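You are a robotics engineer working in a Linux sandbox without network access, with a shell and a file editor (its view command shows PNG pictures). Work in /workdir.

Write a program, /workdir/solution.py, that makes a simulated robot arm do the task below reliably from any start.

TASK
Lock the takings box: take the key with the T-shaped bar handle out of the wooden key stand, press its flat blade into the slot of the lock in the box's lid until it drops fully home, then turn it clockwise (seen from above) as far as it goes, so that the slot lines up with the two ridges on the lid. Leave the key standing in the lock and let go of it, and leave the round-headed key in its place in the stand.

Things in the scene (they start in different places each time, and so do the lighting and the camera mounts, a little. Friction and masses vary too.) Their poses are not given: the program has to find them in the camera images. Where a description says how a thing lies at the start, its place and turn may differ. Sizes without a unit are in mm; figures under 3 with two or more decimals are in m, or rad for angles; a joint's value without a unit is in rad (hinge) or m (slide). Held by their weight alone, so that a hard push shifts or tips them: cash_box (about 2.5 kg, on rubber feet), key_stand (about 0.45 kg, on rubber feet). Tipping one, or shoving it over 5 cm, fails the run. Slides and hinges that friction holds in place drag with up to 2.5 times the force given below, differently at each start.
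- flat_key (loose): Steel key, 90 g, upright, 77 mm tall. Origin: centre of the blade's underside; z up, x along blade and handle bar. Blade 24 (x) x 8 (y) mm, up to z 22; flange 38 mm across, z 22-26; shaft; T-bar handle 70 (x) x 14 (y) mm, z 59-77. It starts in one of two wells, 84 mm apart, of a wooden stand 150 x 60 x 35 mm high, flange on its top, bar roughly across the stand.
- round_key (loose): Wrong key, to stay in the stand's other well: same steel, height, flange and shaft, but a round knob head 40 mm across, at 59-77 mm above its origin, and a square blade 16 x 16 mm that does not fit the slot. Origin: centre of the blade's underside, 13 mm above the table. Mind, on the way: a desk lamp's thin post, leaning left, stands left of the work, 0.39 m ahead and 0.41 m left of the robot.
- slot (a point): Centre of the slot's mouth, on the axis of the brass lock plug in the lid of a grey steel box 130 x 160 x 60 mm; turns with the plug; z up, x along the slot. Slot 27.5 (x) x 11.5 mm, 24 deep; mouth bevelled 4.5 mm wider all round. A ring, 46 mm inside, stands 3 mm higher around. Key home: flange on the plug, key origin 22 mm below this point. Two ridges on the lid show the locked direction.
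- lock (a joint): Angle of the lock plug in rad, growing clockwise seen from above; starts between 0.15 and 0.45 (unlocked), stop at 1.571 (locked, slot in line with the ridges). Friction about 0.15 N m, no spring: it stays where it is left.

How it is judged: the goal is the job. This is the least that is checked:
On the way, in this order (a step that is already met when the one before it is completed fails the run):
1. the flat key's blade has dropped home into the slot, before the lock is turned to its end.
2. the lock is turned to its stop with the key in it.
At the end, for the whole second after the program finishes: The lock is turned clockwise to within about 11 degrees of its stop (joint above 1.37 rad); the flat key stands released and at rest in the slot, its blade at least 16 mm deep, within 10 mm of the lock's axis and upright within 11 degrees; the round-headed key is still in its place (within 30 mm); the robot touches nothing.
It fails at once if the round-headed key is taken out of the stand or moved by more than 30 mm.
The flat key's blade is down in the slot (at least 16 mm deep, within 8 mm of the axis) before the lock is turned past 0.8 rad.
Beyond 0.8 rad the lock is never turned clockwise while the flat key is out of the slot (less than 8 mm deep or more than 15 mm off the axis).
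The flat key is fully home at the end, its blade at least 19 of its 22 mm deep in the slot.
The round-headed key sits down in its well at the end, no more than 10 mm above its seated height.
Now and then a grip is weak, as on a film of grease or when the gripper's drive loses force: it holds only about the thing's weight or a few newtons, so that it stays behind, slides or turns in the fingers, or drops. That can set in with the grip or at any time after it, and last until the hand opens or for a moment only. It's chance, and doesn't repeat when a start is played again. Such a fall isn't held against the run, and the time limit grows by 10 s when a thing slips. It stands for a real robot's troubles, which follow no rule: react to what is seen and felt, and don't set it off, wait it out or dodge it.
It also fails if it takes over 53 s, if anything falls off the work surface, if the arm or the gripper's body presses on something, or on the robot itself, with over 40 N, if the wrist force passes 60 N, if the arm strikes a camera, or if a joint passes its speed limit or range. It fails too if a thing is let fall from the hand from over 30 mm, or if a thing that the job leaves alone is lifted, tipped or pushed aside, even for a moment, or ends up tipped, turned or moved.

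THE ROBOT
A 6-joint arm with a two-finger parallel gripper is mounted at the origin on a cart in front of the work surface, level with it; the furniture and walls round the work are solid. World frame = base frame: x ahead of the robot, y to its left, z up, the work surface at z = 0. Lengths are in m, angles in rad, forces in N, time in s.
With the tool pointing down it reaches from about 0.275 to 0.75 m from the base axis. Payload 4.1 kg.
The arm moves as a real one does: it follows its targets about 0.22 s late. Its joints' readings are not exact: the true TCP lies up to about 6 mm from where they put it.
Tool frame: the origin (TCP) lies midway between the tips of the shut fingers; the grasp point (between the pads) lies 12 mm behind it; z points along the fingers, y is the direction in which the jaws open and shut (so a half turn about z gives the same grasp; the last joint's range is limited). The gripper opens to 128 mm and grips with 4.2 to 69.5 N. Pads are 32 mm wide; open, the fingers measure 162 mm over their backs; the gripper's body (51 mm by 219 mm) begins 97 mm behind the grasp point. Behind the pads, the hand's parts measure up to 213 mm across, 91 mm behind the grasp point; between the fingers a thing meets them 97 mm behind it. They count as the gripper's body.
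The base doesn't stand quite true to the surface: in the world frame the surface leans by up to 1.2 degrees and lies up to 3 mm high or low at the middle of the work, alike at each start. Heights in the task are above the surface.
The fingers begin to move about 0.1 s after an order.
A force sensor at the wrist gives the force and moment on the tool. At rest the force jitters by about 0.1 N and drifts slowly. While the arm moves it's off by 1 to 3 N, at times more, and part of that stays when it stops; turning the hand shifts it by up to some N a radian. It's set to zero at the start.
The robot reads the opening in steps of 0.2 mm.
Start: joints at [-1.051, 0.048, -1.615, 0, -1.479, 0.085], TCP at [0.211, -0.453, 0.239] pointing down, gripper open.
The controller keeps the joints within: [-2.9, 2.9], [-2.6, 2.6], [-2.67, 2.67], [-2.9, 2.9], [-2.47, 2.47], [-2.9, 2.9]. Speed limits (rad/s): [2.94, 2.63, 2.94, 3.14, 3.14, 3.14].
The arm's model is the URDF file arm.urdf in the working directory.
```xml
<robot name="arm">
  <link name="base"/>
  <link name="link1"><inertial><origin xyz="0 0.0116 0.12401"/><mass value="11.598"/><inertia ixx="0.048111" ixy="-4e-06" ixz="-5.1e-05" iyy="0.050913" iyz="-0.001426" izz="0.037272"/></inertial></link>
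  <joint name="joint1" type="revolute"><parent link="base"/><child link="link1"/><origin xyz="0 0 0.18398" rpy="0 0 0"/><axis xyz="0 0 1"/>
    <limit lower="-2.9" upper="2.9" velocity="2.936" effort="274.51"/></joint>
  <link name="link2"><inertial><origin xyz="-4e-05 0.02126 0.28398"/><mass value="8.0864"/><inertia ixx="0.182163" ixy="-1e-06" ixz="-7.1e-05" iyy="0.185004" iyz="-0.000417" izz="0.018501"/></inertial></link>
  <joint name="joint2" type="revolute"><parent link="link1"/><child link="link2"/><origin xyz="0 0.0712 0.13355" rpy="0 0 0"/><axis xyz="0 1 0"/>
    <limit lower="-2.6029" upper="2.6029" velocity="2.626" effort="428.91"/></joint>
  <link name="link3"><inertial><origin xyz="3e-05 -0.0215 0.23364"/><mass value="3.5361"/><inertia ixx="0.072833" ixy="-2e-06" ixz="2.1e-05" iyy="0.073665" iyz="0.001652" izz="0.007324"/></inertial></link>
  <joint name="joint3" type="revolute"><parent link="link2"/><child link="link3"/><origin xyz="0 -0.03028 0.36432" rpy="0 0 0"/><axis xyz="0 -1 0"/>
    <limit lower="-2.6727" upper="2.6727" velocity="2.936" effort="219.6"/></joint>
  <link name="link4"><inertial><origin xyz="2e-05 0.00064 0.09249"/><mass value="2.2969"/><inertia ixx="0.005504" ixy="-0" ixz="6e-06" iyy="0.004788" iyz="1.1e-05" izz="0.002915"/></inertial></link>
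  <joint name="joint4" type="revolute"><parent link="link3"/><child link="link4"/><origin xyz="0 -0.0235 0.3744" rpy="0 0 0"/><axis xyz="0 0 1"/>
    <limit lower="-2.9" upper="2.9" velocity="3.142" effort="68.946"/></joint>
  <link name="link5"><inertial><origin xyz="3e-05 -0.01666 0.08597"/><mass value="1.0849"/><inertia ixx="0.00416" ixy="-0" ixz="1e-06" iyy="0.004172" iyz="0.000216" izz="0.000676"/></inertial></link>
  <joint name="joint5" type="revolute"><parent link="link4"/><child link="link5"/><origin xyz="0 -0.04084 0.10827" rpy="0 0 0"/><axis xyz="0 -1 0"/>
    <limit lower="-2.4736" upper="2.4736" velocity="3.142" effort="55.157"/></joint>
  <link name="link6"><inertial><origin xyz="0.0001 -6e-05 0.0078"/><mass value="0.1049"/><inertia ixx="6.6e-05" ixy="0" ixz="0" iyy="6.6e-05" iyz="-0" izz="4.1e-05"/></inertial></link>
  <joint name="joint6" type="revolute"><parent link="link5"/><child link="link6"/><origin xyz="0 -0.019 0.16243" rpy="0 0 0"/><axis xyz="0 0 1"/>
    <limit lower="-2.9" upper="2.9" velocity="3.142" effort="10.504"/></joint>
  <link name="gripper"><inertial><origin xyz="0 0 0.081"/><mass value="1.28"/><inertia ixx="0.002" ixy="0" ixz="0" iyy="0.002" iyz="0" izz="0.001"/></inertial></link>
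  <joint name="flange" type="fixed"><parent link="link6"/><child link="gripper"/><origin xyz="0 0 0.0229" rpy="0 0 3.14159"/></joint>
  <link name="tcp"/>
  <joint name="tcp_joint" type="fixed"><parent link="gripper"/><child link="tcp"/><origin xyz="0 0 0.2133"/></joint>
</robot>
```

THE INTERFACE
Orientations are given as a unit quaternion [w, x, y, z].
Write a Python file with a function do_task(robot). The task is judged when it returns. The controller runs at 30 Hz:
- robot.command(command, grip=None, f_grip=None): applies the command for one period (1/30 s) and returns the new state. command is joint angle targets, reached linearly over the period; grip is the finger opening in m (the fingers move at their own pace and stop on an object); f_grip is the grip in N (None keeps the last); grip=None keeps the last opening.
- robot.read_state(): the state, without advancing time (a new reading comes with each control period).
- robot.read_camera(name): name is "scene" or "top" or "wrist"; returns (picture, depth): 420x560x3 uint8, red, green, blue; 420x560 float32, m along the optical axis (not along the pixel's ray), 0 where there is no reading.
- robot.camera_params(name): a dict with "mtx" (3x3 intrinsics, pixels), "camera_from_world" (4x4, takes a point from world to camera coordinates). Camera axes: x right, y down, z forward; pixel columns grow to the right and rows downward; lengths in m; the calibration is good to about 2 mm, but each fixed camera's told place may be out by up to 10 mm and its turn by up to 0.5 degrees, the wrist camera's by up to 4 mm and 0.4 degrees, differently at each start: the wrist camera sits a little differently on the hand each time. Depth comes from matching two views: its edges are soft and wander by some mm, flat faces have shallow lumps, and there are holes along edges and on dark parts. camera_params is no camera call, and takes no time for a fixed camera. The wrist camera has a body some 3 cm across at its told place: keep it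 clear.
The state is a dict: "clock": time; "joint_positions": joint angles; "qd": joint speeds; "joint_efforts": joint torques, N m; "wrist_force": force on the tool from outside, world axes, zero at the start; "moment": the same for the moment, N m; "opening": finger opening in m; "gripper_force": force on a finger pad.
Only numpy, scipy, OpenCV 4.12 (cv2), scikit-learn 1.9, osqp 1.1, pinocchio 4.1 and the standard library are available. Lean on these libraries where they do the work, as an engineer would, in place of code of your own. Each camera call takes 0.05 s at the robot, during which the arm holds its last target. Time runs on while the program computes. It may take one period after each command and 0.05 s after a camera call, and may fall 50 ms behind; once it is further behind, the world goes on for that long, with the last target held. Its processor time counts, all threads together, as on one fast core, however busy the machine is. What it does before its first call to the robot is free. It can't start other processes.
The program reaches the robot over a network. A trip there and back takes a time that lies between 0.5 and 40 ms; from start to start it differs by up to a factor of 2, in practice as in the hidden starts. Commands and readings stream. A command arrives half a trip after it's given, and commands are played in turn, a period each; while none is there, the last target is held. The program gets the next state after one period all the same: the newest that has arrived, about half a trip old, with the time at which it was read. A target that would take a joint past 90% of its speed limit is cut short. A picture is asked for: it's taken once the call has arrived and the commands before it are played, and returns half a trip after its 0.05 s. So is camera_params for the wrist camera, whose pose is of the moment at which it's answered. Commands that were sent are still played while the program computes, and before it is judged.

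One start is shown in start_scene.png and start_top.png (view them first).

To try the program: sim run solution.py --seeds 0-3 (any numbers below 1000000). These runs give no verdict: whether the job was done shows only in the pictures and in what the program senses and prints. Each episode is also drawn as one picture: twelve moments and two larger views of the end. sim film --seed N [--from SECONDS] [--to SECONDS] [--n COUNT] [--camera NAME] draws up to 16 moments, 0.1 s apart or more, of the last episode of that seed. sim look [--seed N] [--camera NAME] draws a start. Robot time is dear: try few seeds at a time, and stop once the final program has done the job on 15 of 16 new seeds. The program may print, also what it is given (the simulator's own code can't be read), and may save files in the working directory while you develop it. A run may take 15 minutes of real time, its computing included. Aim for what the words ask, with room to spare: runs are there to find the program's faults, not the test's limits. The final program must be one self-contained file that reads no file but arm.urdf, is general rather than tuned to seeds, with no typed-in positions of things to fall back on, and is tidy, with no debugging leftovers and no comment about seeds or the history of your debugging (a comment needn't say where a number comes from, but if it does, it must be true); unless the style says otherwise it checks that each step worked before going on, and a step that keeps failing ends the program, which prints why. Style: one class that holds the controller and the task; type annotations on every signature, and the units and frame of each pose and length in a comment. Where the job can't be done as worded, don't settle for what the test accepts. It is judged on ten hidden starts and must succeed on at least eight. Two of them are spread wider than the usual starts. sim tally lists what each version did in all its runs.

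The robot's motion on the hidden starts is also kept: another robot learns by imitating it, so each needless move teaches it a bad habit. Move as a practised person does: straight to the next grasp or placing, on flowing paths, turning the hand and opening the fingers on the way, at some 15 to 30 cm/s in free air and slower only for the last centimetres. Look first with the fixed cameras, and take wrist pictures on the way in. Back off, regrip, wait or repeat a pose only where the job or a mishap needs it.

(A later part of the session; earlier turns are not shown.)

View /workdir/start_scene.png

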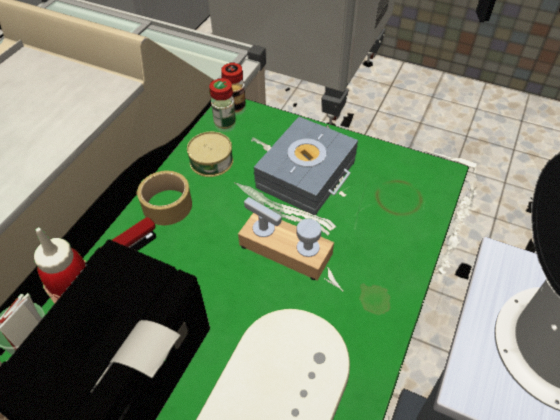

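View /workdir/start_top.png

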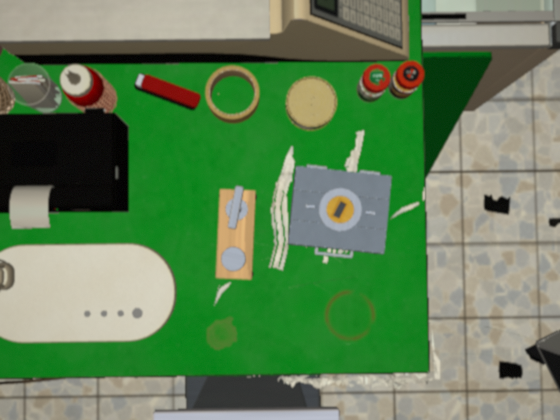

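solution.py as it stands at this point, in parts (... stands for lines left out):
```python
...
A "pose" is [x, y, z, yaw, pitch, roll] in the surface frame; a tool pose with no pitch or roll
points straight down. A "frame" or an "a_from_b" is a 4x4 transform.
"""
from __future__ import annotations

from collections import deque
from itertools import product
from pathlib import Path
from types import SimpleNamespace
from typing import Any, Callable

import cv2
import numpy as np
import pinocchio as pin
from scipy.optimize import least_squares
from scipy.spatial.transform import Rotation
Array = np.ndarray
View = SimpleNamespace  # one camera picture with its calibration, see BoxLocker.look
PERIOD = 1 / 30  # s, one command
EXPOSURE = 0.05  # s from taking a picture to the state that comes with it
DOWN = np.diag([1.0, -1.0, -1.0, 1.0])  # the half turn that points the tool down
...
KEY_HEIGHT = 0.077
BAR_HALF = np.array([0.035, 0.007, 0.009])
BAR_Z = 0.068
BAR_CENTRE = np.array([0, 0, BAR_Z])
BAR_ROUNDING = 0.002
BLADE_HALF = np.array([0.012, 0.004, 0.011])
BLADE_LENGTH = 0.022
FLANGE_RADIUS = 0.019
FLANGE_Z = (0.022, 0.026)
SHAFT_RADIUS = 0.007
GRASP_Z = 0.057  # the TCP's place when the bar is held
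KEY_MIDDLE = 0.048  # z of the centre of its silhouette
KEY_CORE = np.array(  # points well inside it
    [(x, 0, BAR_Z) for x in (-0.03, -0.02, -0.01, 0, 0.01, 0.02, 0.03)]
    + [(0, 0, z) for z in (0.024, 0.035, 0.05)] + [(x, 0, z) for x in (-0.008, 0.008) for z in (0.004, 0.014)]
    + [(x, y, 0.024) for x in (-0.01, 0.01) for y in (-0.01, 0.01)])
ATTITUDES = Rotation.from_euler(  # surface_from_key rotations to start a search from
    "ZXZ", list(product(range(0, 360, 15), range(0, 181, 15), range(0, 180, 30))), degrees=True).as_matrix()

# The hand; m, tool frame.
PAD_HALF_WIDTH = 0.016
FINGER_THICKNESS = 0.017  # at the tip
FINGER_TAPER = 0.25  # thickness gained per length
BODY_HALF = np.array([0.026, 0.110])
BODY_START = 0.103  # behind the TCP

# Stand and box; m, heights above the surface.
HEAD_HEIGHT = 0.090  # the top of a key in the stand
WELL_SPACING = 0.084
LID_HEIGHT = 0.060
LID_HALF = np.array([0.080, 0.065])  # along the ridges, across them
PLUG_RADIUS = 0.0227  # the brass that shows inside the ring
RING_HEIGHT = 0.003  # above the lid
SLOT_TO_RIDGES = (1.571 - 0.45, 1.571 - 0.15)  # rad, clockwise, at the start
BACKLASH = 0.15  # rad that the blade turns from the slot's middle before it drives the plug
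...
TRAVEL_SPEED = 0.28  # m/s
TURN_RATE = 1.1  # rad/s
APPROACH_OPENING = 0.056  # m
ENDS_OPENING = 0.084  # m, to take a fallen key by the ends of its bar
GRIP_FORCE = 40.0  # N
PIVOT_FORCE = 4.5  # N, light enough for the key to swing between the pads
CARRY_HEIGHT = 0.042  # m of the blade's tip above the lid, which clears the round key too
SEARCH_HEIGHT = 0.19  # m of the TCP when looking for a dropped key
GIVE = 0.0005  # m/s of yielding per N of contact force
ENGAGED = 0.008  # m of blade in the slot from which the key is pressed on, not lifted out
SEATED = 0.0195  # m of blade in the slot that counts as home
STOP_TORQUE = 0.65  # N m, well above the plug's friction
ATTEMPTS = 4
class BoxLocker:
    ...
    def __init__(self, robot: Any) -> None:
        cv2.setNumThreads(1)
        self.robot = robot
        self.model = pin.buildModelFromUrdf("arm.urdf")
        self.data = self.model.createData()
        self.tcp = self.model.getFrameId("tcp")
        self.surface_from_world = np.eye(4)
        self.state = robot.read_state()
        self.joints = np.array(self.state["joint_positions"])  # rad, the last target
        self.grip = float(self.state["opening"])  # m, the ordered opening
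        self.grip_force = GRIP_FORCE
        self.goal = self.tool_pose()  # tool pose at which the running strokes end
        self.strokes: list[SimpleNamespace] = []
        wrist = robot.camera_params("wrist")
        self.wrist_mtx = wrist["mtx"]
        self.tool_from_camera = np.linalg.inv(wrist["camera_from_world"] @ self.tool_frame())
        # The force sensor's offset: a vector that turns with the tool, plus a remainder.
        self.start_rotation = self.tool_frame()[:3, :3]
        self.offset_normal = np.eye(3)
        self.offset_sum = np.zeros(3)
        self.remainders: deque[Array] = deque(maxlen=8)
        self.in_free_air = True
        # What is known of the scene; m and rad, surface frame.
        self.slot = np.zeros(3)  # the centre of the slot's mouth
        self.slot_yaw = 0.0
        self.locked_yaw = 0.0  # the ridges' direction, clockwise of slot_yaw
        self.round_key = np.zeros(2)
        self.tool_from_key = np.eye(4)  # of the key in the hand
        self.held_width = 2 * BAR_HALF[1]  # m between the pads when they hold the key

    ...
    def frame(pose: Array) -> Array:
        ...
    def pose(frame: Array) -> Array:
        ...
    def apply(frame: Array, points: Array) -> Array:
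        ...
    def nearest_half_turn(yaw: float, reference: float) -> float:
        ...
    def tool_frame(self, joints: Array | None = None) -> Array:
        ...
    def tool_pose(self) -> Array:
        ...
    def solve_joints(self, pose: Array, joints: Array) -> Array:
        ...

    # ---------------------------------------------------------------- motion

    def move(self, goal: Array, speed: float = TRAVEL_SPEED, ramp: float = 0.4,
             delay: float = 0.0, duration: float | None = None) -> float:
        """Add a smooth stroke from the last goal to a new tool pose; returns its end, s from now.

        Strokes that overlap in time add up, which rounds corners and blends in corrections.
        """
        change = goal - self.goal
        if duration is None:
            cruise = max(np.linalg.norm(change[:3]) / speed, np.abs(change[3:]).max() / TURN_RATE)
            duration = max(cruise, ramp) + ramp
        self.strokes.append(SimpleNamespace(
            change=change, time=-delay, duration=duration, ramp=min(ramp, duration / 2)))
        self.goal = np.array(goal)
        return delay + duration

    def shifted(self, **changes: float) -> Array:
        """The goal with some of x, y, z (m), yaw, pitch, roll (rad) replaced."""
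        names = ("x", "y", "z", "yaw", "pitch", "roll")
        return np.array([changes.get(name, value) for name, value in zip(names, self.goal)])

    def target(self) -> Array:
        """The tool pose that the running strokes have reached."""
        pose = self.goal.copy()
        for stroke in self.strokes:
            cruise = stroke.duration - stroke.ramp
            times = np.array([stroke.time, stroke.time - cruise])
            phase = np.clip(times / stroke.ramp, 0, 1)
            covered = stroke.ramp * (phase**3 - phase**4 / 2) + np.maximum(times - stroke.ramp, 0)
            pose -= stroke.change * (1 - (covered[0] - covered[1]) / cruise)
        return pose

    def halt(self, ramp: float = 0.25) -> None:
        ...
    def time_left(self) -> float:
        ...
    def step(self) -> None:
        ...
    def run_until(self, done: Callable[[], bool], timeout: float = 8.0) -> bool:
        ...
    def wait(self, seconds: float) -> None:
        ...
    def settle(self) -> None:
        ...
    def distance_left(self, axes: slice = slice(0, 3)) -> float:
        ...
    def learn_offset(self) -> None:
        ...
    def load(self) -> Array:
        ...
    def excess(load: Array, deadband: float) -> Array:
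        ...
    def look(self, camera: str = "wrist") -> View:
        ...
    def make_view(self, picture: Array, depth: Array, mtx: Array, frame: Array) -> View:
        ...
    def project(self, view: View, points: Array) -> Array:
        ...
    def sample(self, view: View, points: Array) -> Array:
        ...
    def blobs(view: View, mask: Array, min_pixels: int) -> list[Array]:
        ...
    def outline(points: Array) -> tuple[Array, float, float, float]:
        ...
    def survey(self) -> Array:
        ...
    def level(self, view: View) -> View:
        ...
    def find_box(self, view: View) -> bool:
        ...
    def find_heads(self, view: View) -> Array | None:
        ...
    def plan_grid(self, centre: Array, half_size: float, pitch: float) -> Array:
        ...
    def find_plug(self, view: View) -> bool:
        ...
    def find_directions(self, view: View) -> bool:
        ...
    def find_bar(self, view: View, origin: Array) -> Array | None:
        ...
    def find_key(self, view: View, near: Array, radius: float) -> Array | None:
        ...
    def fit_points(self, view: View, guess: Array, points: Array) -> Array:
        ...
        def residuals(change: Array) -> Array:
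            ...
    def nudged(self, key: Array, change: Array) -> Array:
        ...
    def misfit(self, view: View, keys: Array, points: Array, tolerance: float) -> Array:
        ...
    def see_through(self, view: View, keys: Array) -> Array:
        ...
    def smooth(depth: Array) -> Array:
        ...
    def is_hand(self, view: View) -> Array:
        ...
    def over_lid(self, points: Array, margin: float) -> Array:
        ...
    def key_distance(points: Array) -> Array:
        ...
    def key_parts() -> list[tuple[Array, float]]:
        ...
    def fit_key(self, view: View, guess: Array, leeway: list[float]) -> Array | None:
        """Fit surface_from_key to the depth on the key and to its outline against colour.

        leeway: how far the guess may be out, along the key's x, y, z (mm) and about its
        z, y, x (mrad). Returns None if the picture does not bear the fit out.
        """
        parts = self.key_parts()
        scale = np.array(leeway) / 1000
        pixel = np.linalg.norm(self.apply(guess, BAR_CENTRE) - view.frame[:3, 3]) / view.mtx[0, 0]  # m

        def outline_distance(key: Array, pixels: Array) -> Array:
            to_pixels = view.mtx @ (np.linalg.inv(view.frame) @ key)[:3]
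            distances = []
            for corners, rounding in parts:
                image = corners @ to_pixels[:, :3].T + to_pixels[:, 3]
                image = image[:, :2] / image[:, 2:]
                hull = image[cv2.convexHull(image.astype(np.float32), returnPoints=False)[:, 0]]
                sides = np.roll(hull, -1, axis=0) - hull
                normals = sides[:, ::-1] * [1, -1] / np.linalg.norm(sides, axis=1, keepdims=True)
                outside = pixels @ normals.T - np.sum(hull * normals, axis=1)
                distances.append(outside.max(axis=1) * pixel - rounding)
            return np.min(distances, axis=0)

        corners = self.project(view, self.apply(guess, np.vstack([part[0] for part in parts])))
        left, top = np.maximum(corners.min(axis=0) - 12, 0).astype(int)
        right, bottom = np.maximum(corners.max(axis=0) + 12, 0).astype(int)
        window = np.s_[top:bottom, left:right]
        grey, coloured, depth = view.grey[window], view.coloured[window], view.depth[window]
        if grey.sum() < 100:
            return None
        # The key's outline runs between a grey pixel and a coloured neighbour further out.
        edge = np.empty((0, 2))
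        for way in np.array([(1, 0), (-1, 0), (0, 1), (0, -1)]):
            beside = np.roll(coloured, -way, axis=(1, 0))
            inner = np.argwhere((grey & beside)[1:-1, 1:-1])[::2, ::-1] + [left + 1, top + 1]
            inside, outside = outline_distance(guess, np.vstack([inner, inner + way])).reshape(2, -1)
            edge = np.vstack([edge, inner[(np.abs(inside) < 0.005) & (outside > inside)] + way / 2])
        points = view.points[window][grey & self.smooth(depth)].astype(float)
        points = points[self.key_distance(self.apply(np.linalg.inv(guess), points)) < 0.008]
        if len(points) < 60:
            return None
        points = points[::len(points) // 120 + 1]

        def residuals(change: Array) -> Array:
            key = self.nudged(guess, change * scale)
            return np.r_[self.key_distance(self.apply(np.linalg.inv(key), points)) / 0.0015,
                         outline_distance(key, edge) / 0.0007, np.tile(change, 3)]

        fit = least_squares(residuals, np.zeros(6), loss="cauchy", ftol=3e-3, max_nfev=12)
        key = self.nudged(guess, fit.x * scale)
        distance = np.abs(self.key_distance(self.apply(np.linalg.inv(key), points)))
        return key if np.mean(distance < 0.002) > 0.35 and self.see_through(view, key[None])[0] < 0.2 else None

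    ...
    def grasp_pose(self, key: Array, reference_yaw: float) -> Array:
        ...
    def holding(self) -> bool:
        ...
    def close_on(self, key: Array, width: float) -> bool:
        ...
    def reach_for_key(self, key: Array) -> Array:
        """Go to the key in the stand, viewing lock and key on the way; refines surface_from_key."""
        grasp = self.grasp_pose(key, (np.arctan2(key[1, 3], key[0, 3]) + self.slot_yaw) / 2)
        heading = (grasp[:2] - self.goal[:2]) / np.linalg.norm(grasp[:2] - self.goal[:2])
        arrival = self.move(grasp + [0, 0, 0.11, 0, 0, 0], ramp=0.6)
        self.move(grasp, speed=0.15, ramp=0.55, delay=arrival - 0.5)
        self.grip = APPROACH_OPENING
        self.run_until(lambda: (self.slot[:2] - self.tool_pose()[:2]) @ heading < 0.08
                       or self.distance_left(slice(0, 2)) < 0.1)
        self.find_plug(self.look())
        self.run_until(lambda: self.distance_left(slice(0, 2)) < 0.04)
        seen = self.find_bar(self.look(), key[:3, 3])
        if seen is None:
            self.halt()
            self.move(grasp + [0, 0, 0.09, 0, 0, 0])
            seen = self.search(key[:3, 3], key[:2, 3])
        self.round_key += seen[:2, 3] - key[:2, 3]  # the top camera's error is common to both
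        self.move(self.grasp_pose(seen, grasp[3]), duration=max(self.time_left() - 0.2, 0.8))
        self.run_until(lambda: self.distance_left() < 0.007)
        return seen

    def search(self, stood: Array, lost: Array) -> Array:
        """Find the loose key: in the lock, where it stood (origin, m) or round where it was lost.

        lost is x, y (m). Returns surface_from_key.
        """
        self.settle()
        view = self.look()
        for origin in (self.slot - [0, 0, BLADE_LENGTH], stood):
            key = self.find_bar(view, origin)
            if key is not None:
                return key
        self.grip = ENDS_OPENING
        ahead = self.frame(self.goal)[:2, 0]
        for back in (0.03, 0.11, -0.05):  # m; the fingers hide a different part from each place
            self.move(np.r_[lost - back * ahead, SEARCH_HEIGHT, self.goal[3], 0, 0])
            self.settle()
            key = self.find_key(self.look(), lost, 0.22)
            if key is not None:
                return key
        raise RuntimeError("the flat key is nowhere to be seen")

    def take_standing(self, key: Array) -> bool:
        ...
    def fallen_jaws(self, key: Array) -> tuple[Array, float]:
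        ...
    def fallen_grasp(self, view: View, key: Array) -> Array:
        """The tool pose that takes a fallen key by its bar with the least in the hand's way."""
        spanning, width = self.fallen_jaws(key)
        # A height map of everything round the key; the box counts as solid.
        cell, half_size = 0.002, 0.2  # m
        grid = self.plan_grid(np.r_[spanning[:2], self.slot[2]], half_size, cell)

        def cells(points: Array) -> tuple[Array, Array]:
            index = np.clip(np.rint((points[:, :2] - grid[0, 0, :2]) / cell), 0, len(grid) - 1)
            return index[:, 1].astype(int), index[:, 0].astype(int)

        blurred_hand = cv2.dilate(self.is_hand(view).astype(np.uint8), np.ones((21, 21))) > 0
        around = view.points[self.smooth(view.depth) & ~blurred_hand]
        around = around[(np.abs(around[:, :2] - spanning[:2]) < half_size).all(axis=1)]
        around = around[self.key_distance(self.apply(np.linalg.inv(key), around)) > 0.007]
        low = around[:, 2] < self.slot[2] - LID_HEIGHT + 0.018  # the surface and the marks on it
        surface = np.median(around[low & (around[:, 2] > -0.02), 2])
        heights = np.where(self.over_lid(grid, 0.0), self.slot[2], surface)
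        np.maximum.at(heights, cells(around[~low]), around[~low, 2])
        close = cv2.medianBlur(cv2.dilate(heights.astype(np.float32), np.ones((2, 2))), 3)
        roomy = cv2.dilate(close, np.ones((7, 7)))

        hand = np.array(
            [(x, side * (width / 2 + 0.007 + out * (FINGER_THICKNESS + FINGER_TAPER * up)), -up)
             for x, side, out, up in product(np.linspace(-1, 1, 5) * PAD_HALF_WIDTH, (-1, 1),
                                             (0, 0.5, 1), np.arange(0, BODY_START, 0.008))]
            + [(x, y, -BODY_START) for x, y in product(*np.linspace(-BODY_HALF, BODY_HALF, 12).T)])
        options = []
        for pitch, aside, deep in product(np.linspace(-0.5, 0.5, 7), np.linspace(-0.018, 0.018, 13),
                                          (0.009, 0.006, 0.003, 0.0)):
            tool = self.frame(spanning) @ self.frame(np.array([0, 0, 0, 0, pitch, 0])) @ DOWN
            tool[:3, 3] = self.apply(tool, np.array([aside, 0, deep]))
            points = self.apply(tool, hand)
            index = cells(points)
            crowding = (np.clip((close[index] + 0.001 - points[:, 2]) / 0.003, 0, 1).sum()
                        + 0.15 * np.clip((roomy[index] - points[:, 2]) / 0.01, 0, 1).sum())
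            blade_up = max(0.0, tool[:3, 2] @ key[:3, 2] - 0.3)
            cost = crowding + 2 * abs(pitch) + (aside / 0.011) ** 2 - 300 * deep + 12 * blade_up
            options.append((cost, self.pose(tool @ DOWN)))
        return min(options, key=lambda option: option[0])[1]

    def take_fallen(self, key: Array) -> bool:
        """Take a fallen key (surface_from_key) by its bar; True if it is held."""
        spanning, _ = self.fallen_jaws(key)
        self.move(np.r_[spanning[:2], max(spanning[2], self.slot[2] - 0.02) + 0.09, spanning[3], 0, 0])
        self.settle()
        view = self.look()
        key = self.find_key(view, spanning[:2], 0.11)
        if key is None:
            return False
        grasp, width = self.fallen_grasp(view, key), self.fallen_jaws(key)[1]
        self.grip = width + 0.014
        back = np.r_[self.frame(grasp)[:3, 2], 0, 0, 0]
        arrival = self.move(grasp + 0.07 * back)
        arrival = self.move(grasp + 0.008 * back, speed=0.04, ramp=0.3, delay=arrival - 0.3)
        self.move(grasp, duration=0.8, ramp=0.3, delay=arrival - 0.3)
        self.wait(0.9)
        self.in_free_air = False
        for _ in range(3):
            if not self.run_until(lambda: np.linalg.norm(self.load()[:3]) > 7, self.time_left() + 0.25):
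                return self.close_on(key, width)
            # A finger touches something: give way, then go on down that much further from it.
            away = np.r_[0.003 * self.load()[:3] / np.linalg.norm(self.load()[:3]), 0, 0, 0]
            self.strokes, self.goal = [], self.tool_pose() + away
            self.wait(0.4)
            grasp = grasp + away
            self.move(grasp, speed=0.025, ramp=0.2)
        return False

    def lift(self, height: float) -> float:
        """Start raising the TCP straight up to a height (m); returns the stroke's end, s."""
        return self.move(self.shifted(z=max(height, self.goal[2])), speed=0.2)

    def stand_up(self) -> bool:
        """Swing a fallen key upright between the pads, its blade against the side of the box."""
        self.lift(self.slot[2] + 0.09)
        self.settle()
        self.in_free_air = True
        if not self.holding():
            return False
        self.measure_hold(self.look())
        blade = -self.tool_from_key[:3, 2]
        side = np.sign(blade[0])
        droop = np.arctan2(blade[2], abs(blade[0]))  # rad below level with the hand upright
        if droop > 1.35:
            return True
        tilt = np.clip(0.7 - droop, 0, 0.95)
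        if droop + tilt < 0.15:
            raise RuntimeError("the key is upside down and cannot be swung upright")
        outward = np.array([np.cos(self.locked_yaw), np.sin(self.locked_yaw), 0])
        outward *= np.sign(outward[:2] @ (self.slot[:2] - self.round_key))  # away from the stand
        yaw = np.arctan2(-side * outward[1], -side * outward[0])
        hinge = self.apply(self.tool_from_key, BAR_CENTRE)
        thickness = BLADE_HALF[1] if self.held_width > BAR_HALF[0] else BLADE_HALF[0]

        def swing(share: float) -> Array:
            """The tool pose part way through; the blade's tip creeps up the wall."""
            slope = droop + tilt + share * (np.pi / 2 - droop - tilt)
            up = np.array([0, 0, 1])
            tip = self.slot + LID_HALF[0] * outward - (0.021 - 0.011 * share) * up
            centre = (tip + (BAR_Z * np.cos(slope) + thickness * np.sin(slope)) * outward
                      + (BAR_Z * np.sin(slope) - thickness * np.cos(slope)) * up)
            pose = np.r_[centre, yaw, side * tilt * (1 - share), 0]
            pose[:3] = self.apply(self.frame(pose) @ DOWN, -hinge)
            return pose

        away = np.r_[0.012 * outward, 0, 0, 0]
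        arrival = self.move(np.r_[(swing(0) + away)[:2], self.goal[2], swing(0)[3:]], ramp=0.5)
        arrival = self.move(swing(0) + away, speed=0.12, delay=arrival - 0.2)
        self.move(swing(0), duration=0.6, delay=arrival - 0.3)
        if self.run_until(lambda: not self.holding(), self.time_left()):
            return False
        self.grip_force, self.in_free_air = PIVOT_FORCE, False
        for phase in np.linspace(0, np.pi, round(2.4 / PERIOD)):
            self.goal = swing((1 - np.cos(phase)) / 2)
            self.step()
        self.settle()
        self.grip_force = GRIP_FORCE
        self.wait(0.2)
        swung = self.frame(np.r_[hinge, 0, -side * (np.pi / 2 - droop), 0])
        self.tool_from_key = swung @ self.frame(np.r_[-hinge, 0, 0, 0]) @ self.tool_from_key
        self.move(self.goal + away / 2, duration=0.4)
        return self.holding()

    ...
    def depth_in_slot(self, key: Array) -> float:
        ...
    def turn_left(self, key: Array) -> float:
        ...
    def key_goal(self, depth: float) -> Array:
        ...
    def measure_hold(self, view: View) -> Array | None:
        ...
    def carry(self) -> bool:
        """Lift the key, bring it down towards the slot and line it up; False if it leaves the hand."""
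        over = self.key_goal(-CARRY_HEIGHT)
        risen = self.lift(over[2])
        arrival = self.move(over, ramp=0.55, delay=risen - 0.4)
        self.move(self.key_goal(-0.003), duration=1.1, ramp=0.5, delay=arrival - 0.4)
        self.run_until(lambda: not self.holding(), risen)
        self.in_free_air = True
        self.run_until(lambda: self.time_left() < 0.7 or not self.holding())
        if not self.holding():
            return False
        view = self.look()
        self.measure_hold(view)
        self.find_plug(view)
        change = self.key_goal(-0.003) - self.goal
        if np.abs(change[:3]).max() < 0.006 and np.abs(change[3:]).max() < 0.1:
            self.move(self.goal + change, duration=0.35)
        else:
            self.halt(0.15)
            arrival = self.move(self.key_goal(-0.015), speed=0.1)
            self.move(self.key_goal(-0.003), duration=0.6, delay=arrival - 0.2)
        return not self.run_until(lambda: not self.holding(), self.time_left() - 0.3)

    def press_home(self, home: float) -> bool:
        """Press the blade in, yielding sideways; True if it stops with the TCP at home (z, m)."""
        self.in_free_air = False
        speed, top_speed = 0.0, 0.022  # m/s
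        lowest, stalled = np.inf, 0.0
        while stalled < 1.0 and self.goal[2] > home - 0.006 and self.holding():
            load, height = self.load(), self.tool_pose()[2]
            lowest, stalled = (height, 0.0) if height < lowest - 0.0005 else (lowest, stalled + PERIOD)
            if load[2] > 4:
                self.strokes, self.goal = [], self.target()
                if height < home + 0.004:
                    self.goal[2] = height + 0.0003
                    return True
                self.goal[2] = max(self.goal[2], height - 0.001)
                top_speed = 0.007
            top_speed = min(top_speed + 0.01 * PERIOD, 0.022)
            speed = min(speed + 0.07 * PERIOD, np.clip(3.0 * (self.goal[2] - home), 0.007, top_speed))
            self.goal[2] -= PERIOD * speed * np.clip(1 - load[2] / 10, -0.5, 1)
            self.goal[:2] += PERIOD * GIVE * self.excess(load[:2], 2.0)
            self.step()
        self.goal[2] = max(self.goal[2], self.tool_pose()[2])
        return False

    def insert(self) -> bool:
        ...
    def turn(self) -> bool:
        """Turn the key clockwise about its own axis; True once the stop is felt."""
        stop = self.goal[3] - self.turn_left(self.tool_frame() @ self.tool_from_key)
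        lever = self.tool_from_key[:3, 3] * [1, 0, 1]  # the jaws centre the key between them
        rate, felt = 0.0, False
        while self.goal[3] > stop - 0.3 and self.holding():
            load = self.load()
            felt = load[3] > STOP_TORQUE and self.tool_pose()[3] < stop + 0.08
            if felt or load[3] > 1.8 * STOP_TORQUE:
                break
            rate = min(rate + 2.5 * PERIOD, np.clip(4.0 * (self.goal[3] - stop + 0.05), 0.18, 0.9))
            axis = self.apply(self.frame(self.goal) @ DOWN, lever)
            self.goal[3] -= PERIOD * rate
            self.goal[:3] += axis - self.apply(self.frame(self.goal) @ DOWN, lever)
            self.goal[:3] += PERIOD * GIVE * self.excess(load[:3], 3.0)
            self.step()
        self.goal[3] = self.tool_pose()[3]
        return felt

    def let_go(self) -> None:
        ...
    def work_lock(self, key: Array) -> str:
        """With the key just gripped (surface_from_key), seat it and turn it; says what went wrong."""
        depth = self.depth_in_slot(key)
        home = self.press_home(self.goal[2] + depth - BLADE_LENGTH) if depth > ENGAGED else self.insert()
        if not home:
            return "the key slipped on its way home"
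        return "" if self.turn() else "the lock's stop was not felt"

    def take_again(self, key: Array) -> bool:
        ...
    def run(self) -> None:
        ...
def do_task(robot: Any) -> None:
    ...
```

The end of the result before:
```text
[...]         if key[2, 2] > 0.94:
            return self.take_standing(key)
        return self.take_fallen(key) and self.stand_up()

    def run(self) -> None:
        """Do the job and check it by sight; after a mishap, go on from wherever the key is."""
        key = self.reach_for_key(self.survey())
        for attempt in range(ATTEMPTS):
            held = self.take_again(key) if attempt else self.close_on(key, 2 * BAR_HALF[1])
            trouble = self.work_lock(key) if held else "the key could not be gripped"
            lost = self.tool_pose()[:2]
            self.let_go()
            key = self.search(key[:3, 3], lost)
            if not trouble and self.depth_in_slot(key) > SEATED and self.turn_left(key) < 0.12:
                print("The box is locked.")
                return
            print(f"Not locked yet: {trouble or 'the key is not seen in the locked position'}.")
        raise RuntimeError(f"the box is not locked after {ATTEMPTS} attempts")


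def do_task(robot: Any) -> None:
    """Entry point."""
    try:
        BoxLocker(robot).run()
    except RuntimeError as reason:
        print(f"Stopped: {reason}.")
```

```bash
cd /workdir; python - <<'E'
s=open('solution.py').read()
def rep(a,b):
    global s
    assert s.count(a)==1,a
    s=s.replace(a,b)
def block(start,end,new):
    global s
    a=s.index(start);b=s.index(end,a);s=s[:a]+new+s[b:]
rep("from pathlib import Path\n","")
block("    def shifted(","    def target(","")
rep("        return self.move(self.shifted(z=max(height, self.goal[2])), speed=0.2)","        return self.move(np.r_[self.goal[:2], max(height, self.goal[2]), self.goal[3:]], speed=0.2)")
rep("        self.find_plug(self.look())\n","        lock_seen = self.find_plug(self.look())\n")
rep('''        self.round_key += seen[:2, 3] - key[:2, 3]  # the top camera's error is common to both
''','''        error = seen[:3, 3] - key[:3, 3]  # the fixed camera's, common to all that it saw
        self.round_key += error[:2]
        if not lock_seen:
            self.slot += error
''')
block("KEY_CORE = ","\n# The hand;",'''KEY_CORE = np.array(  # points well inside bar, shaft, blade and flange
    [(x, 0, BAR_Z) for x in np.linspace(-0.03, 0.03, 7)]
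    + [(0, 0, z) for z in (0.024, 0.035, 0.05)]
    + [(x, 0, z) for x, z in product((-0.008, 0.008), (0.004, 0.014))]
    + [(x, y, 0.024) for x, y in product((-0.01, 0.01), repeat=2)])
ATTITUDES = Rotation.from_euler(  # surface_from_key rotations to start a search from
    "ZXZ", list(product(range(0, 360, 15), range(0, 181, 15), range(0, 180, 30))),
    degrees=True).as_matrix()
''')
rep('''        return key if np.mean(distance < 0.002) > 0.35 and self.see_through(view, key[None])[0] < 0.2 else None
''','''        borne_out = np.mean(distance < 0.002) > 0.35 and self.see_through(view, key[None])[0] < 0.2
        return key if borne_out else None
''')
rep('''        home = self.press_home(self.goal[2] + depth - BLADE_LENGTH) if depth > ENGAGED else self.insert()
''','''        if depth > ENGAGED:
            home = self.press_home(self.goal[2] + depth - BLADE_LENGTH)
        else:
            home = self.insert()
''')
rep('''        self.offset_normal = np.eye(3)
''','''        self.offset_normal = np.eye(3)  # normal equations for that vector (N, tool frame)
''')
rep("deque(maxlen=8)\n","deque(maxlen=8)  # the latest readings in free air\n")
rep("        self.slot_yaw = 0.0\n","        self.slot_yaw = 0.0  # the slot's direction at the start\n")
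rep("        self.round_key = np.zeros(2)\n","        self.round_key = np.zeros(2)  # x, y of its head\n")
rep('''        Strokes that overlap in time add up, which rounds corners and blends in corrections.
''','''        speed is in m/s; ramp, delay and duration are in s. Strokes that overlap in time add up,
        which rounds corners and blends in corrections.
''')
rep('''        self.run_until(lambda: self.time_left() < 0.7 or not self.holding())
''','''        self.run_until(lambda: self.time_left() < 0.7 or not self.holding())  # over the lock
''')
rep('''        view = self.look()
        self.measure_hold(view)
''','''        view = self.look()  # key and plug in one picture, so the camera's own error cancels
        self.measure_hold(view)
''')
rep('''        else:
            self.halt(0.15)
''','''        else:  # too much to blend into the descent
            self.halt(0.15)
''')
rep("        hand = np.array(\n","        hand = np.array(  # points on the open fingers and under the body; m, tool frame\n")
rep("        hinge = self.apply(self.tool_from_key, BAR_CENTRE)\n","        hinge = self.apply(self.tool_from_key, BAR_CENTRE)  # m, tool frame\n")
rep("        lever = self.tool_from_key[:3, 3] * [1, 0, 1]  # the jaws centre the key between them","        lever = self.tool_from_key[:3, 3] * [1, 0, 1]  # m, tool frame; the jaws centre the key")
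rep("        rate, felt = 0.0, False\n","        rate, felt = 0.0, False  # rad/s\n")
rep("        lowest, stalled = np.inf, 0.0\n","        lowest, stalled = np.inf, 0.0  # the TCP's lowest z so far (m), s since then\n")
open('solution.py','w').write(s)
E
sed -n 295,700p solution.py; awk 'length>105' solution.py | wc -l; python -c "
import numpy as np;print(np.zeros(0).reshape(2,-1).shape)"
```

```text
        return cv2.remap(view.picture, pixels, None, cv2.INTER_LINEAR).astype(np.float32)

    @staticmethod
    def blobs(view: View, mask: Array, min_pixels: int) -> list[Array]:
        """The points of each connected part of a mask; m, surface frame."""
        _, labels, stats, _ = cv2.connectedComponentsWithStats(mask.astype(np.uint8))
        found = []
        for label, (left, top, width, height, area) in enumerate(stats):
            if label and area >= min_pixels:
                window = np.s_[top:top + height, left:left + width]
                points = view.points[window][labels[window] == label]
                found.append(points[np.isfinite(points[:, 2])])
        return found

    @staticmethod
    def outline(points: Array) -> tuple[Array, float, float, float]:
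        """Centre (m), yaw (rad), length and width (m) of a patch of points seen from above."""
        centre = points[:, :2].mean(axis=0, dtype=float)
        variances, axes = np.linalg.eigh(np.cov(points[:, :2].T))
        width, length = np.sqrt(12 * np.maximum(variances, 0))
        return centre, float(np.arctan2(axes[1, 1], axes[0, 1])), length, width

    # ---------------------------------------------------------------- finding things

    def survey(self) -> Array:
        """Find surface, lock and keys with the fixed cameras; returns surface_from_key."""
        for camera in ("top", "scene"):
            view = self.level(self.look(camera))
            key = self.find_heads(view) if self.find_box(view) else None
            if key is not None:
                return key
        raise RuntimeError("the lock and the two keys were not found")

    def level(self, view: View) -> View:
        """Fit the surface frame to a fixed camera's view, and restate the view in that frame."""
        points = view.points[::4, ::4].reshape(-1, 3).astype(float)
        radius = np.hypot(points[:, 0], points[:, 1])
        points = points[(np.abs(points[:, 2]) < 0.03) & (radius > 0.3) & (radius < 0.75)]
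        middle = points[:, :2].mean(axis=0)
        basis = np.c_[points[:, :2] - middle, np.ones(len(points))]
        plane = np.array([0, 0, np.median(points[:, 2])])
        for band in (0.012, 0.008, 0.006, 0.006):
            near = np.abs(basis @ plane - points[:, 2]) < band
            plane = np.linalg.lstsq(basis[near], points[near, 2], rcond=None)[0]
        lean = self.frame(np.array([0, 0, plane[:2] @ middle, 0, plane[0], -plane[1]]))
        self.surface_from_world = lean @ self.surface_from_world
        self.start_rotation = lean[:3, :3] @ self.start_rotation
        self.goal = self.tool_pose()
        frame = lean @ view.frame
        frame[2, 3] -= plane[2]  # the camera's told height is less certain than the surface's
        return self.make_view(view.picture, view.depth, view.mtx, frame)

    def find_box(self, view: View) -> bool:
        """Find the lid, by its height and size, and the lock in its middle."""
        level = cv2.medianBlur((np.abs(view.points[..., 2] - LID_HEIGHT) < 0.013).astype(np.uint8), 5)
        for lid in self.blobs(view, cv2.morphologyEx(level, cv2.MORPH_OPEN, np.ones((7, 7))), 1000):
            centre, _, length, width = self.outline(lid)
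            if width > 1.4 * LID_HALF[1] and length < 3 * LID_HALF[0]:
                self.slot = np.r_[centre, LID_HEIGHT]
                if self.find_plug(view) and self.find_directions(view):
                    return True
        return False

    def find_heads(self, view: View) -> Array | None:
        """Find a bar and a knob one well apart; returns surface_from_key of the flat key."""
        heads = [self.outline(blob)
                 for blob in self.blobs(view, view.grey & (view.points[..., 2] > HEAD_HEIGHT - 0.028), 100)
                 if abs(np.percentile(blob[:, 2], 90) - HEAD_HEIGHT) < 0.02]
        pairs = [(abs(np.linalg.norm(bar[0] - knob[0]) - WELL_SPACING), bar, knob)
                 for bar, knob in product(heads, heads)
                 if 2 * bar[3] < bar[2] < 0.09 and knob[2] < min(1.6 * knob[3], 0.055)]
        error, bar, knob = min(pairs, key=lambda pair: pair[0], default=(np.inf, None, None))
        if error > 0.02:
            return None
        self.round_key = knob[0]
        return self.frame(np.r_[bar[0], HEAD_HEIGHT - KEY_HEIGHT, bar[1], 0, 0])

    def plan_grid(self, centre: Array, half_size: float, pitch: float) -> Array:
        """A level square grid of points round a centre, x along the columns; m, surface frame."""
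        steps = np.arange(-half_size, half_size + pitch / 2, pitch)
        return centre + np.dstack([*np.meshgrid(steps, steps), np.zeros((len(steps),) * 2)])

    def find_plug(self, view: View) -> bool:
        """Refine the slot's place from the lid's depth and the visible rim of the brass plug."""
        points = view.points[::2, ::2][view.grey[::2, ::2]]
        radius = np.linalg.norm(points[:, :2] - self.slot[:2], axis=1)
        lid = points[(radius > 0.038) & (radius < 0.06)
                     & (np.abs(points[:, 2] - self.slot[2]) < 0.018), 2]
        if len(lid) < 50:
            return False
        mouth = float(np.median(lid))
        grid = self.plan_grid(np.r_[self.slot[:2], mouth + RING_HEIGHT / 2], 0.045, 0.0005)
        colours = self.sample(view, grid)
        yellow = np.minimum(colours[..., 0], colours[..., 1]) - colours[..., 2]
        yellow -= np.median(yellow)
        brass = (yellow > max(0.5 * np.percentile(yellow, 99), 15)).astype(np.uint8)
        brass = cv2.morphologyEx(brass, cv2.MORPH_OPEN, np.ones((3, 3), np.uint8))
        contours = cv2.findContours(brass, cv2.RETR_EXTERNAL, cv2.CHAIN_APPROX_NONE)[0]
        if not contours:
            return False
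        edge = np.vstack(contours)[:, 0]
        hull = cv2.convexHull(edge)
        edge = edge[[cv2.pointPolygonTest(hull, (float(u), float(v)), True) < 1.2 for u, v in edge]]
        rim = grid[edge[:, 1], edge[:, 0], :2]
        fit = least_squares(lambda centre: np.linalg.norm(rim - centre, axis=1) - PLUG_RADIUS + 0.0003,
                            self.slot[:2], loss="cauchy", f_scale=0.0007, x_scale=0.001, max_nfev=40)
        if np.sum(np.abs(fit.fun) < 0.001) < 50:
            return False
        self.slot = np.r_[fit.x, mouth]
        return True

    def find_directions(self, view: View) -> bool:
        """Measure the directions of the slot and of the ridges in a clear view of the lock."""
        grid = self.plan_grid(self.slot, 0.021, 0.0005)
        offsets = (grid[..., 0] - self.slot[0]) + 1j * (grid[..., 1] - self.slot[1])
        red = cv2.GaussianBlur(self.sample(view, grid)[..., 0], (0, 0), 1.5)
        inside = np.abs(offsets) < 0.019
        slope = (cv2.Scharr(red, -1, 1, 0) + 1j * cv2.Scharr(red, -1, 0, 1))[inside]
        edges = np.angle(np.sum(slope**4 / (np.abs(slope) ** 2 + 1e-6))) / 4
        dark = offsets[inside][red[inside] < np.percentile(red[inside], 25)]
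        rough = np.angle(np.sum((dark - dark.mean()) ** 2)) / 2
        slot_yaw = rough + (edges - rough + np.pi / 4) % (np.pi / 2) - np.pi / 4

        turns = np.arange(SLOT_TO_RIDGES[0] - 0.25, SLOT_TO_RIDGES[1] + 0.25, 0.005)
        radii = np.outer([-1, 1], np.arange(0.042, 0.053, 0.001)).ravel()
        spokes = np.outer(radii, np.exp(1j * (slot_yaw - turns)))
        points = self.slot + np.dstack([spokes.real, spokes.imag, np.full(spokes.shape, 0.001)])
        profile = self.sample(view, points).mean(axis=(0, 2))
        profile = cv2.GaussianBlur(profile - np.median(profile), (0, 0), 4).ravel()
        turn = turns[np.argmax(profile)]
        if profile.max() < 2 or not SLOT_TO_RIDGES[0] - 0.12 < turn < SLOT_TO_RIDGES[1] + 0.12:
            return False
        self.slot_yaw = self.nearest_half_turn(slot_yaw, 0.0)
        self.locked_yaw = self.slot_yaw - turn
        return True

    def find_bar(self, view: View, origin: Array) -> Array | None:
        """surface_from_key of the key standing near an origin (m), or None if none stands there."""
        offsets = view.points - np.float32(origin + [0, 0, KEY_HEIGHT])
        near = (np.hypot(offsets[..., 0], offsets[..., 1]) < 0.06) & (np.abs(offsets[..., 2]) < 0.025)
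        for blob in sorted(self.blobs(view, view.grey & near, 200), key=len, reverse=True):
            top = np.percentile(blob[:, 2], 75)
            centre, yaw, length, width = self.outline(blob[blob[:, 2] > top - 0.005])
            if 0.05 < length < 0.085 and width < 0.022:
                guess = self.frame(np.r_[centre, top - KEY_HEIGHT, yaw, 0, 0])
                return self.fit_key(view, guess, [4, 4, 4, 100, 30, 30])
        return None

    def find_key(self, view: View, near: Array, radius: float) -> Array | None:
        """surface_from_key of the key in any attitude within a radius (m) of a place (x, y)."""
        height = view.points[..., 2] - self.slot[2]  # above the lid or the surface
        height += np.where(self.over_lid(view.points, 0.004), 0, LID_HEIGHT)
        loose = (view.grey & self.smooth(view.depth) & (height > 0.009) & ~self.is_hand(view)
                 & (np.linalg.norm(view.points[..., :2] - self.round_key, axis=2) > 0.026)
                 & (np.linalg.norm(view.points[..., :2] - near, axis=2) < radius))
        count, labels = cv2.connectedComponents(
            cv2.dilate(loose.astype(np.uint8), np.ones((15, 15), np.uint8)))
        best, least = None, 0.35
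        for label in range(1, count):
            blob = loose & (labels == label)
            area = np.sum((view.depth[blob] / view.mtx[0, 0]) ** 2)  # m^2
            if not 5e-4 < area < 4e-3 or np.percentile(height[blob], 95) < 0.018:
                continue
            points = view.points[blob].astype(float)
            points = points[::len(points) // 120]
            sight = points.mean(axis=0) - view.frame[:3, 3]
            middle = points.mean(axis=0) + 0.006 * sight / np.linalg.norm(sight)
            keys = np.tile(np.eye(4), (2, len(ATTITUDES), 1, 1))
            keys[..., :3, :3] = ATTITUDES
            keys[..., :3, 3] = [middle - ATTITUDES[:, :, 2] * z for z in (KEY_MIDDLE, BAR_Z)]
            keys = keys.reshape(-1, 4, 4)
            for guess in keys[np.argsort(self.misfit(view, keys, points[::3], 0.012))[:8]]:
                key = self.fit_points(view, guess, points)
                misfit = self.misfit(view, key[None], points, 0.004)[0]
                if misfit < least:
                    best, least = key, misfit
        return best

    def fit_points(self, view: View, guess: Array, points: Array) -> Array:
        """Fit surface_from_key, from a rough guess, to points (m) seen on the key."""
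        sight = points - view.frame[:3, 3]
        in_front = points - 0.004 * sight / np.linalg.norm(sight, axis=1, keepdims=True)

        def residuals(change: Array) -> Array:
            key_from_surface = np.linalg.inv(self.nudged(guess, change))
            on, before = self.key_distance(
                self.apply(key_from_surface, np.vstack([points, in_front]))).reshape(2, -1)
            return np.r_[on, np.minimum(before - 0.001, 0)]

        fit = least_squares(residuals, np.zeros(6), loss="cauchy", f_scale=0.003, ftol=1e-3,
                            x_scale=[0.005] * 3 + [0.15] * 3, max_nfev=25)
        return self.nudged(guess, fit.x)

    def nudged(self, key: Array, change: Array) -> Array:
        """surface_from_key changed by a small pose in the key's axes, about the bar's centre."""
        step = self.frame(change)
        step[:3, 3] += BAR_CENTRE - step[:3, :3] @ BAR_CENTRE
        return key @ step

    def misfit(self, view: View, keys: Array, points: Array, tolerance: float) -> Array:
        """How badly each surface_from_key explains points (m) seen on the key; 0 is perfect."""
        local = (points - keys[:, None, :3, 3]) @ keys[:, :3, :3]
        distance = np.abs(self.key_distance(local.reshape(-1, 3))).reshape(len(keys), -1)
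        return np.minimum(distance / tolerance, 1).mean(axis=1) + self.see_through(view, keys)

    def see_through(self, view: View, keys: Array) -> Array:
        """For each surface_from_key, the share of the key's core that the camera sees past."""
        points = KEY_CORE @ keys[:, :3, :3].transpose(0, 2, 1) + keys[:, None, :3, 3]
        seen = cv2.remap(view.depth, self.project(view, points).astype(np.float32), None,
                         cv2.INTER_NEAREST)
        return np.mean(seen > self.apply(np.linalg.inv(view.frame), points)[..., 2] + 0.008, axis=1)

    @staticmethod
    def smooth(depth: Array) -> Array:
        """Mask of the pixels whose depth is neither missing nor smeared over an edge."""
        spread = cv2.morphologyEx(depth, cv2.MORPH_GRADIENT, np.ones((3, 3), np.uint8))
        return (depth > 0) & (spread < 0.005)

    def is_hand(self, view: View) -> Array:
        """Mask of the pixels of a fresh wrist view that show the hand itself."""
        local = self.apply(self.tool_from_camera @ np.linalg.inv(view.frame), view.points)
        outward, up = np.abs(local[..., 1]) - self.state["opening"] / 2, -local[..., 2]
        fingers = (outward > -0.003) & (np.abs(local[..., 0]) < 3 * PAD_HALF_WIDTH) & (up > -0.015)
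        return fingers | (up > 0.05)

    def over_lid(self, points: Array, margin: float) -> Array:
        """Mask of the points (m, surface frame) within the lid's outline grown by a margin (m)."""
        box = self.frame(np.r_[self.slot, self.locked_yaw, 0, 0])
        return (np.abs(self.apply(np.linalg.inv(box), points)[..., :2]) < LID_HALF + margin).all(axis=-1)

    @staticmethod
    def key_distance(points: Array) -> Array:
        """Signed distance of points from the key's surface; m, key frame."""
        radius, z = np.hypot(points[:, 0], points[:, 1]), points[:, 2]
        return np.min([
            (np.abs(points - BAR_CENTRE) - BAR_HALF).max(axis=1),
            (np.abs(points - [0, 0, BLADE_HALF[2]]) - BLADE_HALF).max(axis=1),
            np.max([radius - FLANGE_RADIUS, FLANGE_Z[0] - z, z - FLANGE_Z[1]], axis=0),
            np.max([radius - SHAFT_RADIUS, FLANGE_Z[1] - z, z - BAR_Z], axis=0)], axis=0)

    @staticmethod
    def key_parts() -> list[tuple[Array, float]]:
        """The key as convex parts: corners (key frame) and a rounding radius; m."""
        signs = np.array(list(product((-1, 1), repeat=3)))
        circle = np.exp(2j * np.pi * np.arange(20) / 20)
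        cylinders = [np.array([(radius * c.real, radius * c.imag, z) for c in circle for z in ends])
                     for radius, ends in ((FLANGE_RADIUS, FLANGE_Z), (SHAFT_RADIUS, (FLANGE_Z[1], BAR_Z)))]
        return [(signs * (BAR_HALF - BAR_ROUNDING) + BAR_CENTRE, BAR_ROUNDING),
                (signs * BLADE_HALF + [0, 0, BLADE_HALF[2]], 0.0), *((c, 0.0) for c in cylinders)]

    def fit_key(self, view: View, guess: Array, leeway: list[float]) -> Array | None:
        """Fit surface_from_key to the depth on the key and to its outline against colour.

        leeway: how far the guess may be out, along the key's x, y, z (mm) and about its
        z, y, x (mrad). Returns None if the picture does not bear the fit out.
        """
        parts = self.key_parts()
        scale = np.array(leeway) / 1000
        pixel = np.linalg.norm(self.apply(guess, BAR_CENTRE) - view.frame[:3, 3]) / view.mtx[0, 0]  # m

        def outline_distance(key: Array, pixels: Array) -> Array:
            to_pixels = view.mtx @ (np.linalg.inv(view.frame) @ key)[:3]
            distances = []
            for corners, rounding in parts:
                image = corners @ to_pixels[:, :3].T + to_pixels[:, 3]
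                image = image[:, :2] / image[:, 2:]
                hull = image[cv2.convexHull(image.astype(np.float32), returnPoints=False)[:, 0]]
                sides = np.roll(hull, -1, axis=0) - hull
                normals = sides[:, ::-1] * [1, -1] / np.linalg.norm(sides, axis=1, keepdims=True)
                outside = pixels @ normals.T - np.sum(hull * normals, axis=1)
                distances.append(outside.max(axis=1) * pixel - rounding)
            return np.min(distances, axis=0)

        corners = self.project(view, self.apply(guess, np.vstack([part[0] for part in parts])))
        left, top = np.maximum(corners.min(axis=0) - 12, 0).astype(int)
        right, bottom = np.maximum(corners.max(axis=0) + 12, 0).astype(int)
        window = np.s_[top:bottom, left:right]
        grey, coloured, depth = view.grey[window], view.coloured[window], view.depth[window]
        if grey.sum() < 100:
            return None
        # The key's outline runs between a grey pixel and a coloured neighbour further out.
        edge = np.empty((0, 2))
        for way in np.array([(1, 0), (-1, 0), (0, 1), (0, -1)]):
            beside = np.roll(coloured, -way, axis=(1, 0))
            inner = np.argwhere((grey & beside)[1:-1, 1:-1])[::2, ::-1] + [left + 1, top + 1]
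            inside, outside = outline_distance(guess, np.vstack([inner, inner + way])).reshape(2, -1)
            edge = np.vstack([edge, inner[(np.abs(inside) < 0.005) & (outside > inside)] + way / 2])
        points = view.points[window][grey & self.smooth(depth)].astype(float)
        points = points[self.key_distance(self.apply(np.linalg.inv(guess), points)) < 0.008]
        if len(points) < 60:
            return None
        points = points[::len(points) // 120 + 1]

        def residuals(change: Array) -> Array:
            key = self.nudged(guess, change * scale)
            return np.r_[self.key_distance(self.apply(np.linalg.inv(key), points)) / 0.0015,
                         outline_distance(key, edge) / 0.0007, np.tile(change, 3)]

        fit = least_squares(residuals, np.zeros(6), loss="cauchy", ftol=3e-3, max_nfev=12)
        key = self.nudged(guess, fit.x * scale)
        distance = np.abs(self.key_distance(self.apply(np.linalg.inv(key), points)))
        borne_out = np.mean(distance < 0.002) > 0.35 and self.see_through(view, key[None])[0] < 0.2
        return key if borne_out else None

    # ---------------------------------------------------------------- taking the key

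    def grasp_pose(self, key: Array, reference_yaw: float) -> Array:
        """The tool pose that takes a standing key (surface_from_key) across its bar."""
        centre = self.apply(key, BAR_CENTRE)
        yaw = self.nearest_half_turn(self.pose(key)[3], reference_yaw)
        return np.r_[centre - [0, 0, BAR_Z - GRASP_Z], yaw, 0, 0]

    def holding(self) -> bool:
        """Whether the jaws are as far apart as the held key makes them."""
        return abs(self.state["opening"] - self.held_width) < 0.004

    def close_on(self, key: Array, width: float) -> bool:
        """Shut the jaws on the key (surface_from_key), width m thick; True once they bear on it."""
        self.tool_from_key = np.linalg.inv(self.frame(self.goal) @ DOWN) @ key
        self.held_width, self.grip, self.in_free_air = width, 0.0, False
        return self.run_until(
            lambda: self.holding() and self.state["gripper_force"] > 0.6 * GRIP_FORCE, 0.9)

    def reach_for_key(self, key: Array) -> Array:
        """Go to the key in the stand, viewing lock and key on the way; refines surface_from_key."""
        grasp = self.grasp_pose(key, (np.arctan2(key[1, 3], key[0, 3]) + self.slot_yaw) / 2)
        heading = (grasp[:2] - self.goal[:2]) / np.linalg.norm(grasp[:2] - self.goal[:2])
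        arrival = self.move(grasp + [0, 0, 0.11, 0, 0, 0], ramp=0.6)
        self.move(grasp, speed=0.15, ramp=0.55, delay=arrival - 0.5)
        self.grip = APPROACH_OPENING
        self.run_until(lambda: (self.slot[:2] - self.tool_pose()[:2]) @ heading < 0.08
                       or self.distance_left(slice(0, 2)) < 0.1)
        lock_seen = self.find_plug(self.look())
        self.run_until(lambda: self.distance_left(slice(0, 2)) < 0.04)
        seen = self.find_bar(self.look(), key[:3, 3])
        if seen is None:
            self.halt()
            self.move(grasp + [0, 0, 0.09, 0, 0, 0])
            seen = self.search(key[:3, 3], key[:2, 3])
        error = seen[:3, 3] - key[:3, 3]  # the fixed camera's, common to all that it saw
        self.round_key += error[:2]
        if not lock_seen:
            self.slot += error
        self.move(self.grasp_pose(seen, grasp[3]), duration=max(self.time_left() - 0.2, 0.8))
        self.run_until(lambda: self.distance_left() < 0.007)
        return seen

    def search(self, stood: Array, lost: Array) -> Array:
        """Find the loose key: in the lock, where it stood (origin, m) or round where it was lost.

        lost is x, y (m). Returns surface_from_key.
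        """
        self.settle()
        view = self.look()
        for origin in (self.slot - [0, 0, BLADE_LENGTH], stood):
            key = self.find_bar(view, origin)
            if key is not None:
                return key
        self.grip = ENDS_OPENING
        ahead = self.frame(self.goal)[:2, 0]
        for back in (0.03, 0.11, -0.05):  # m; the fingers hide a different part from each place
            self.move(np.r_[lost - back * ahead, SEARCH_HEIGHT, self.goal[3], 0, 0])
            self.settle()
            key = self.find_key(self.look(), lost, 0.22)
            if key is not None:
                return key
        raise RuntimeError("the flat key is nowhere to be seen")

    def take_standing(self, key: Array) -> bool:
        """Take a standing key (surface_from_key) again; True if it is held."""
        reference = self.locked_yaw + 0.6 if self.depth_in_slot(key) > ENGAGED else self.goal[3]
        grasp = self.grasp_pose(key, reference)
        self.grip = APPROACH_OPENING
        above = np.r_[grasp[:2], max(self.goal[2], grasp[2] + 0.04), grasp[3:]]
        arrival = self.move(above) if np.abs(above - self.goal).max() > 0.001 else 0.0
        self.move(grasp, speed=0.12, delay=max(arrival - 0.4, 0.0))
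        self.settle()
        return self.close_on(key, 2 * BAR_HALF[1])

    def fallen_jaws(self, key: Array) -> tuple[Array, float]:
        """The level way to span a fallen key's bar, the camera on the blade's side if possible.

        Returns a tool pose at the bar's centre and the bar's size along the jaws (m).
        """
        axis = 0 if abs(key[2, 0]) < abs(key[2, 1]) + 0.2 else 1
        jaws, centre = key[:3, axis], self.apply(key, BAR_CENTRE)
        radial = np.arctan2(centre[1], centre[0])
        to_blade = np.angle(-(key[0, 2] + 1j * key[1, 2]) * np.exp(-1j * radial))
        yaw = self.nearest_half_turn(np.arctan2(-jaws[0], jaws[1]), radial + np.clip(to_blade, -0.8, 0.8))
        roll = np.arcsin(jaws[2]) * np.sign(jaws[:2] @ [-np.sin(yaw), np.cos(yaw)])
        return np.r_[centre, yaw, 0, roll], 2 * BAR_HALF[axis]

    def fallen_grasp(self, view: View, key: Array) -> Array:
        """The tool pose that takes a fallen key by its bar with the least in the hand's way."""
        spanning, width = self.fallen_jaws(key)
        # A height map of everything round the key; the box counts as solid.
        cell, half_size = 0.002, 0.2  # m
        grid = self.plan_grid(np.r_[spanning[:2], self.slot[2]], half_size, cell)

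        def cells(points: Array) -> tuple[Array, Array]:
            index = np.clip(np.rint((points[:, :2] - grid[0, 0, :2]) / cell), 0, len(grid) - 1)
            return index[:, 1].astype(int), index[:, 0].astype(int)

        blurred_hand = cv2.dilate(self.is_hand(view).astype(np.uint8), np.ones((21, 21))) > 0
        around = view.points[self.smooth(view.depth) & ~blurred_hand]
        around = around[(np.abs(around[:, :2] - spanning[:2]) < half_size).all(axis=1)]
3
(2, 0)
```

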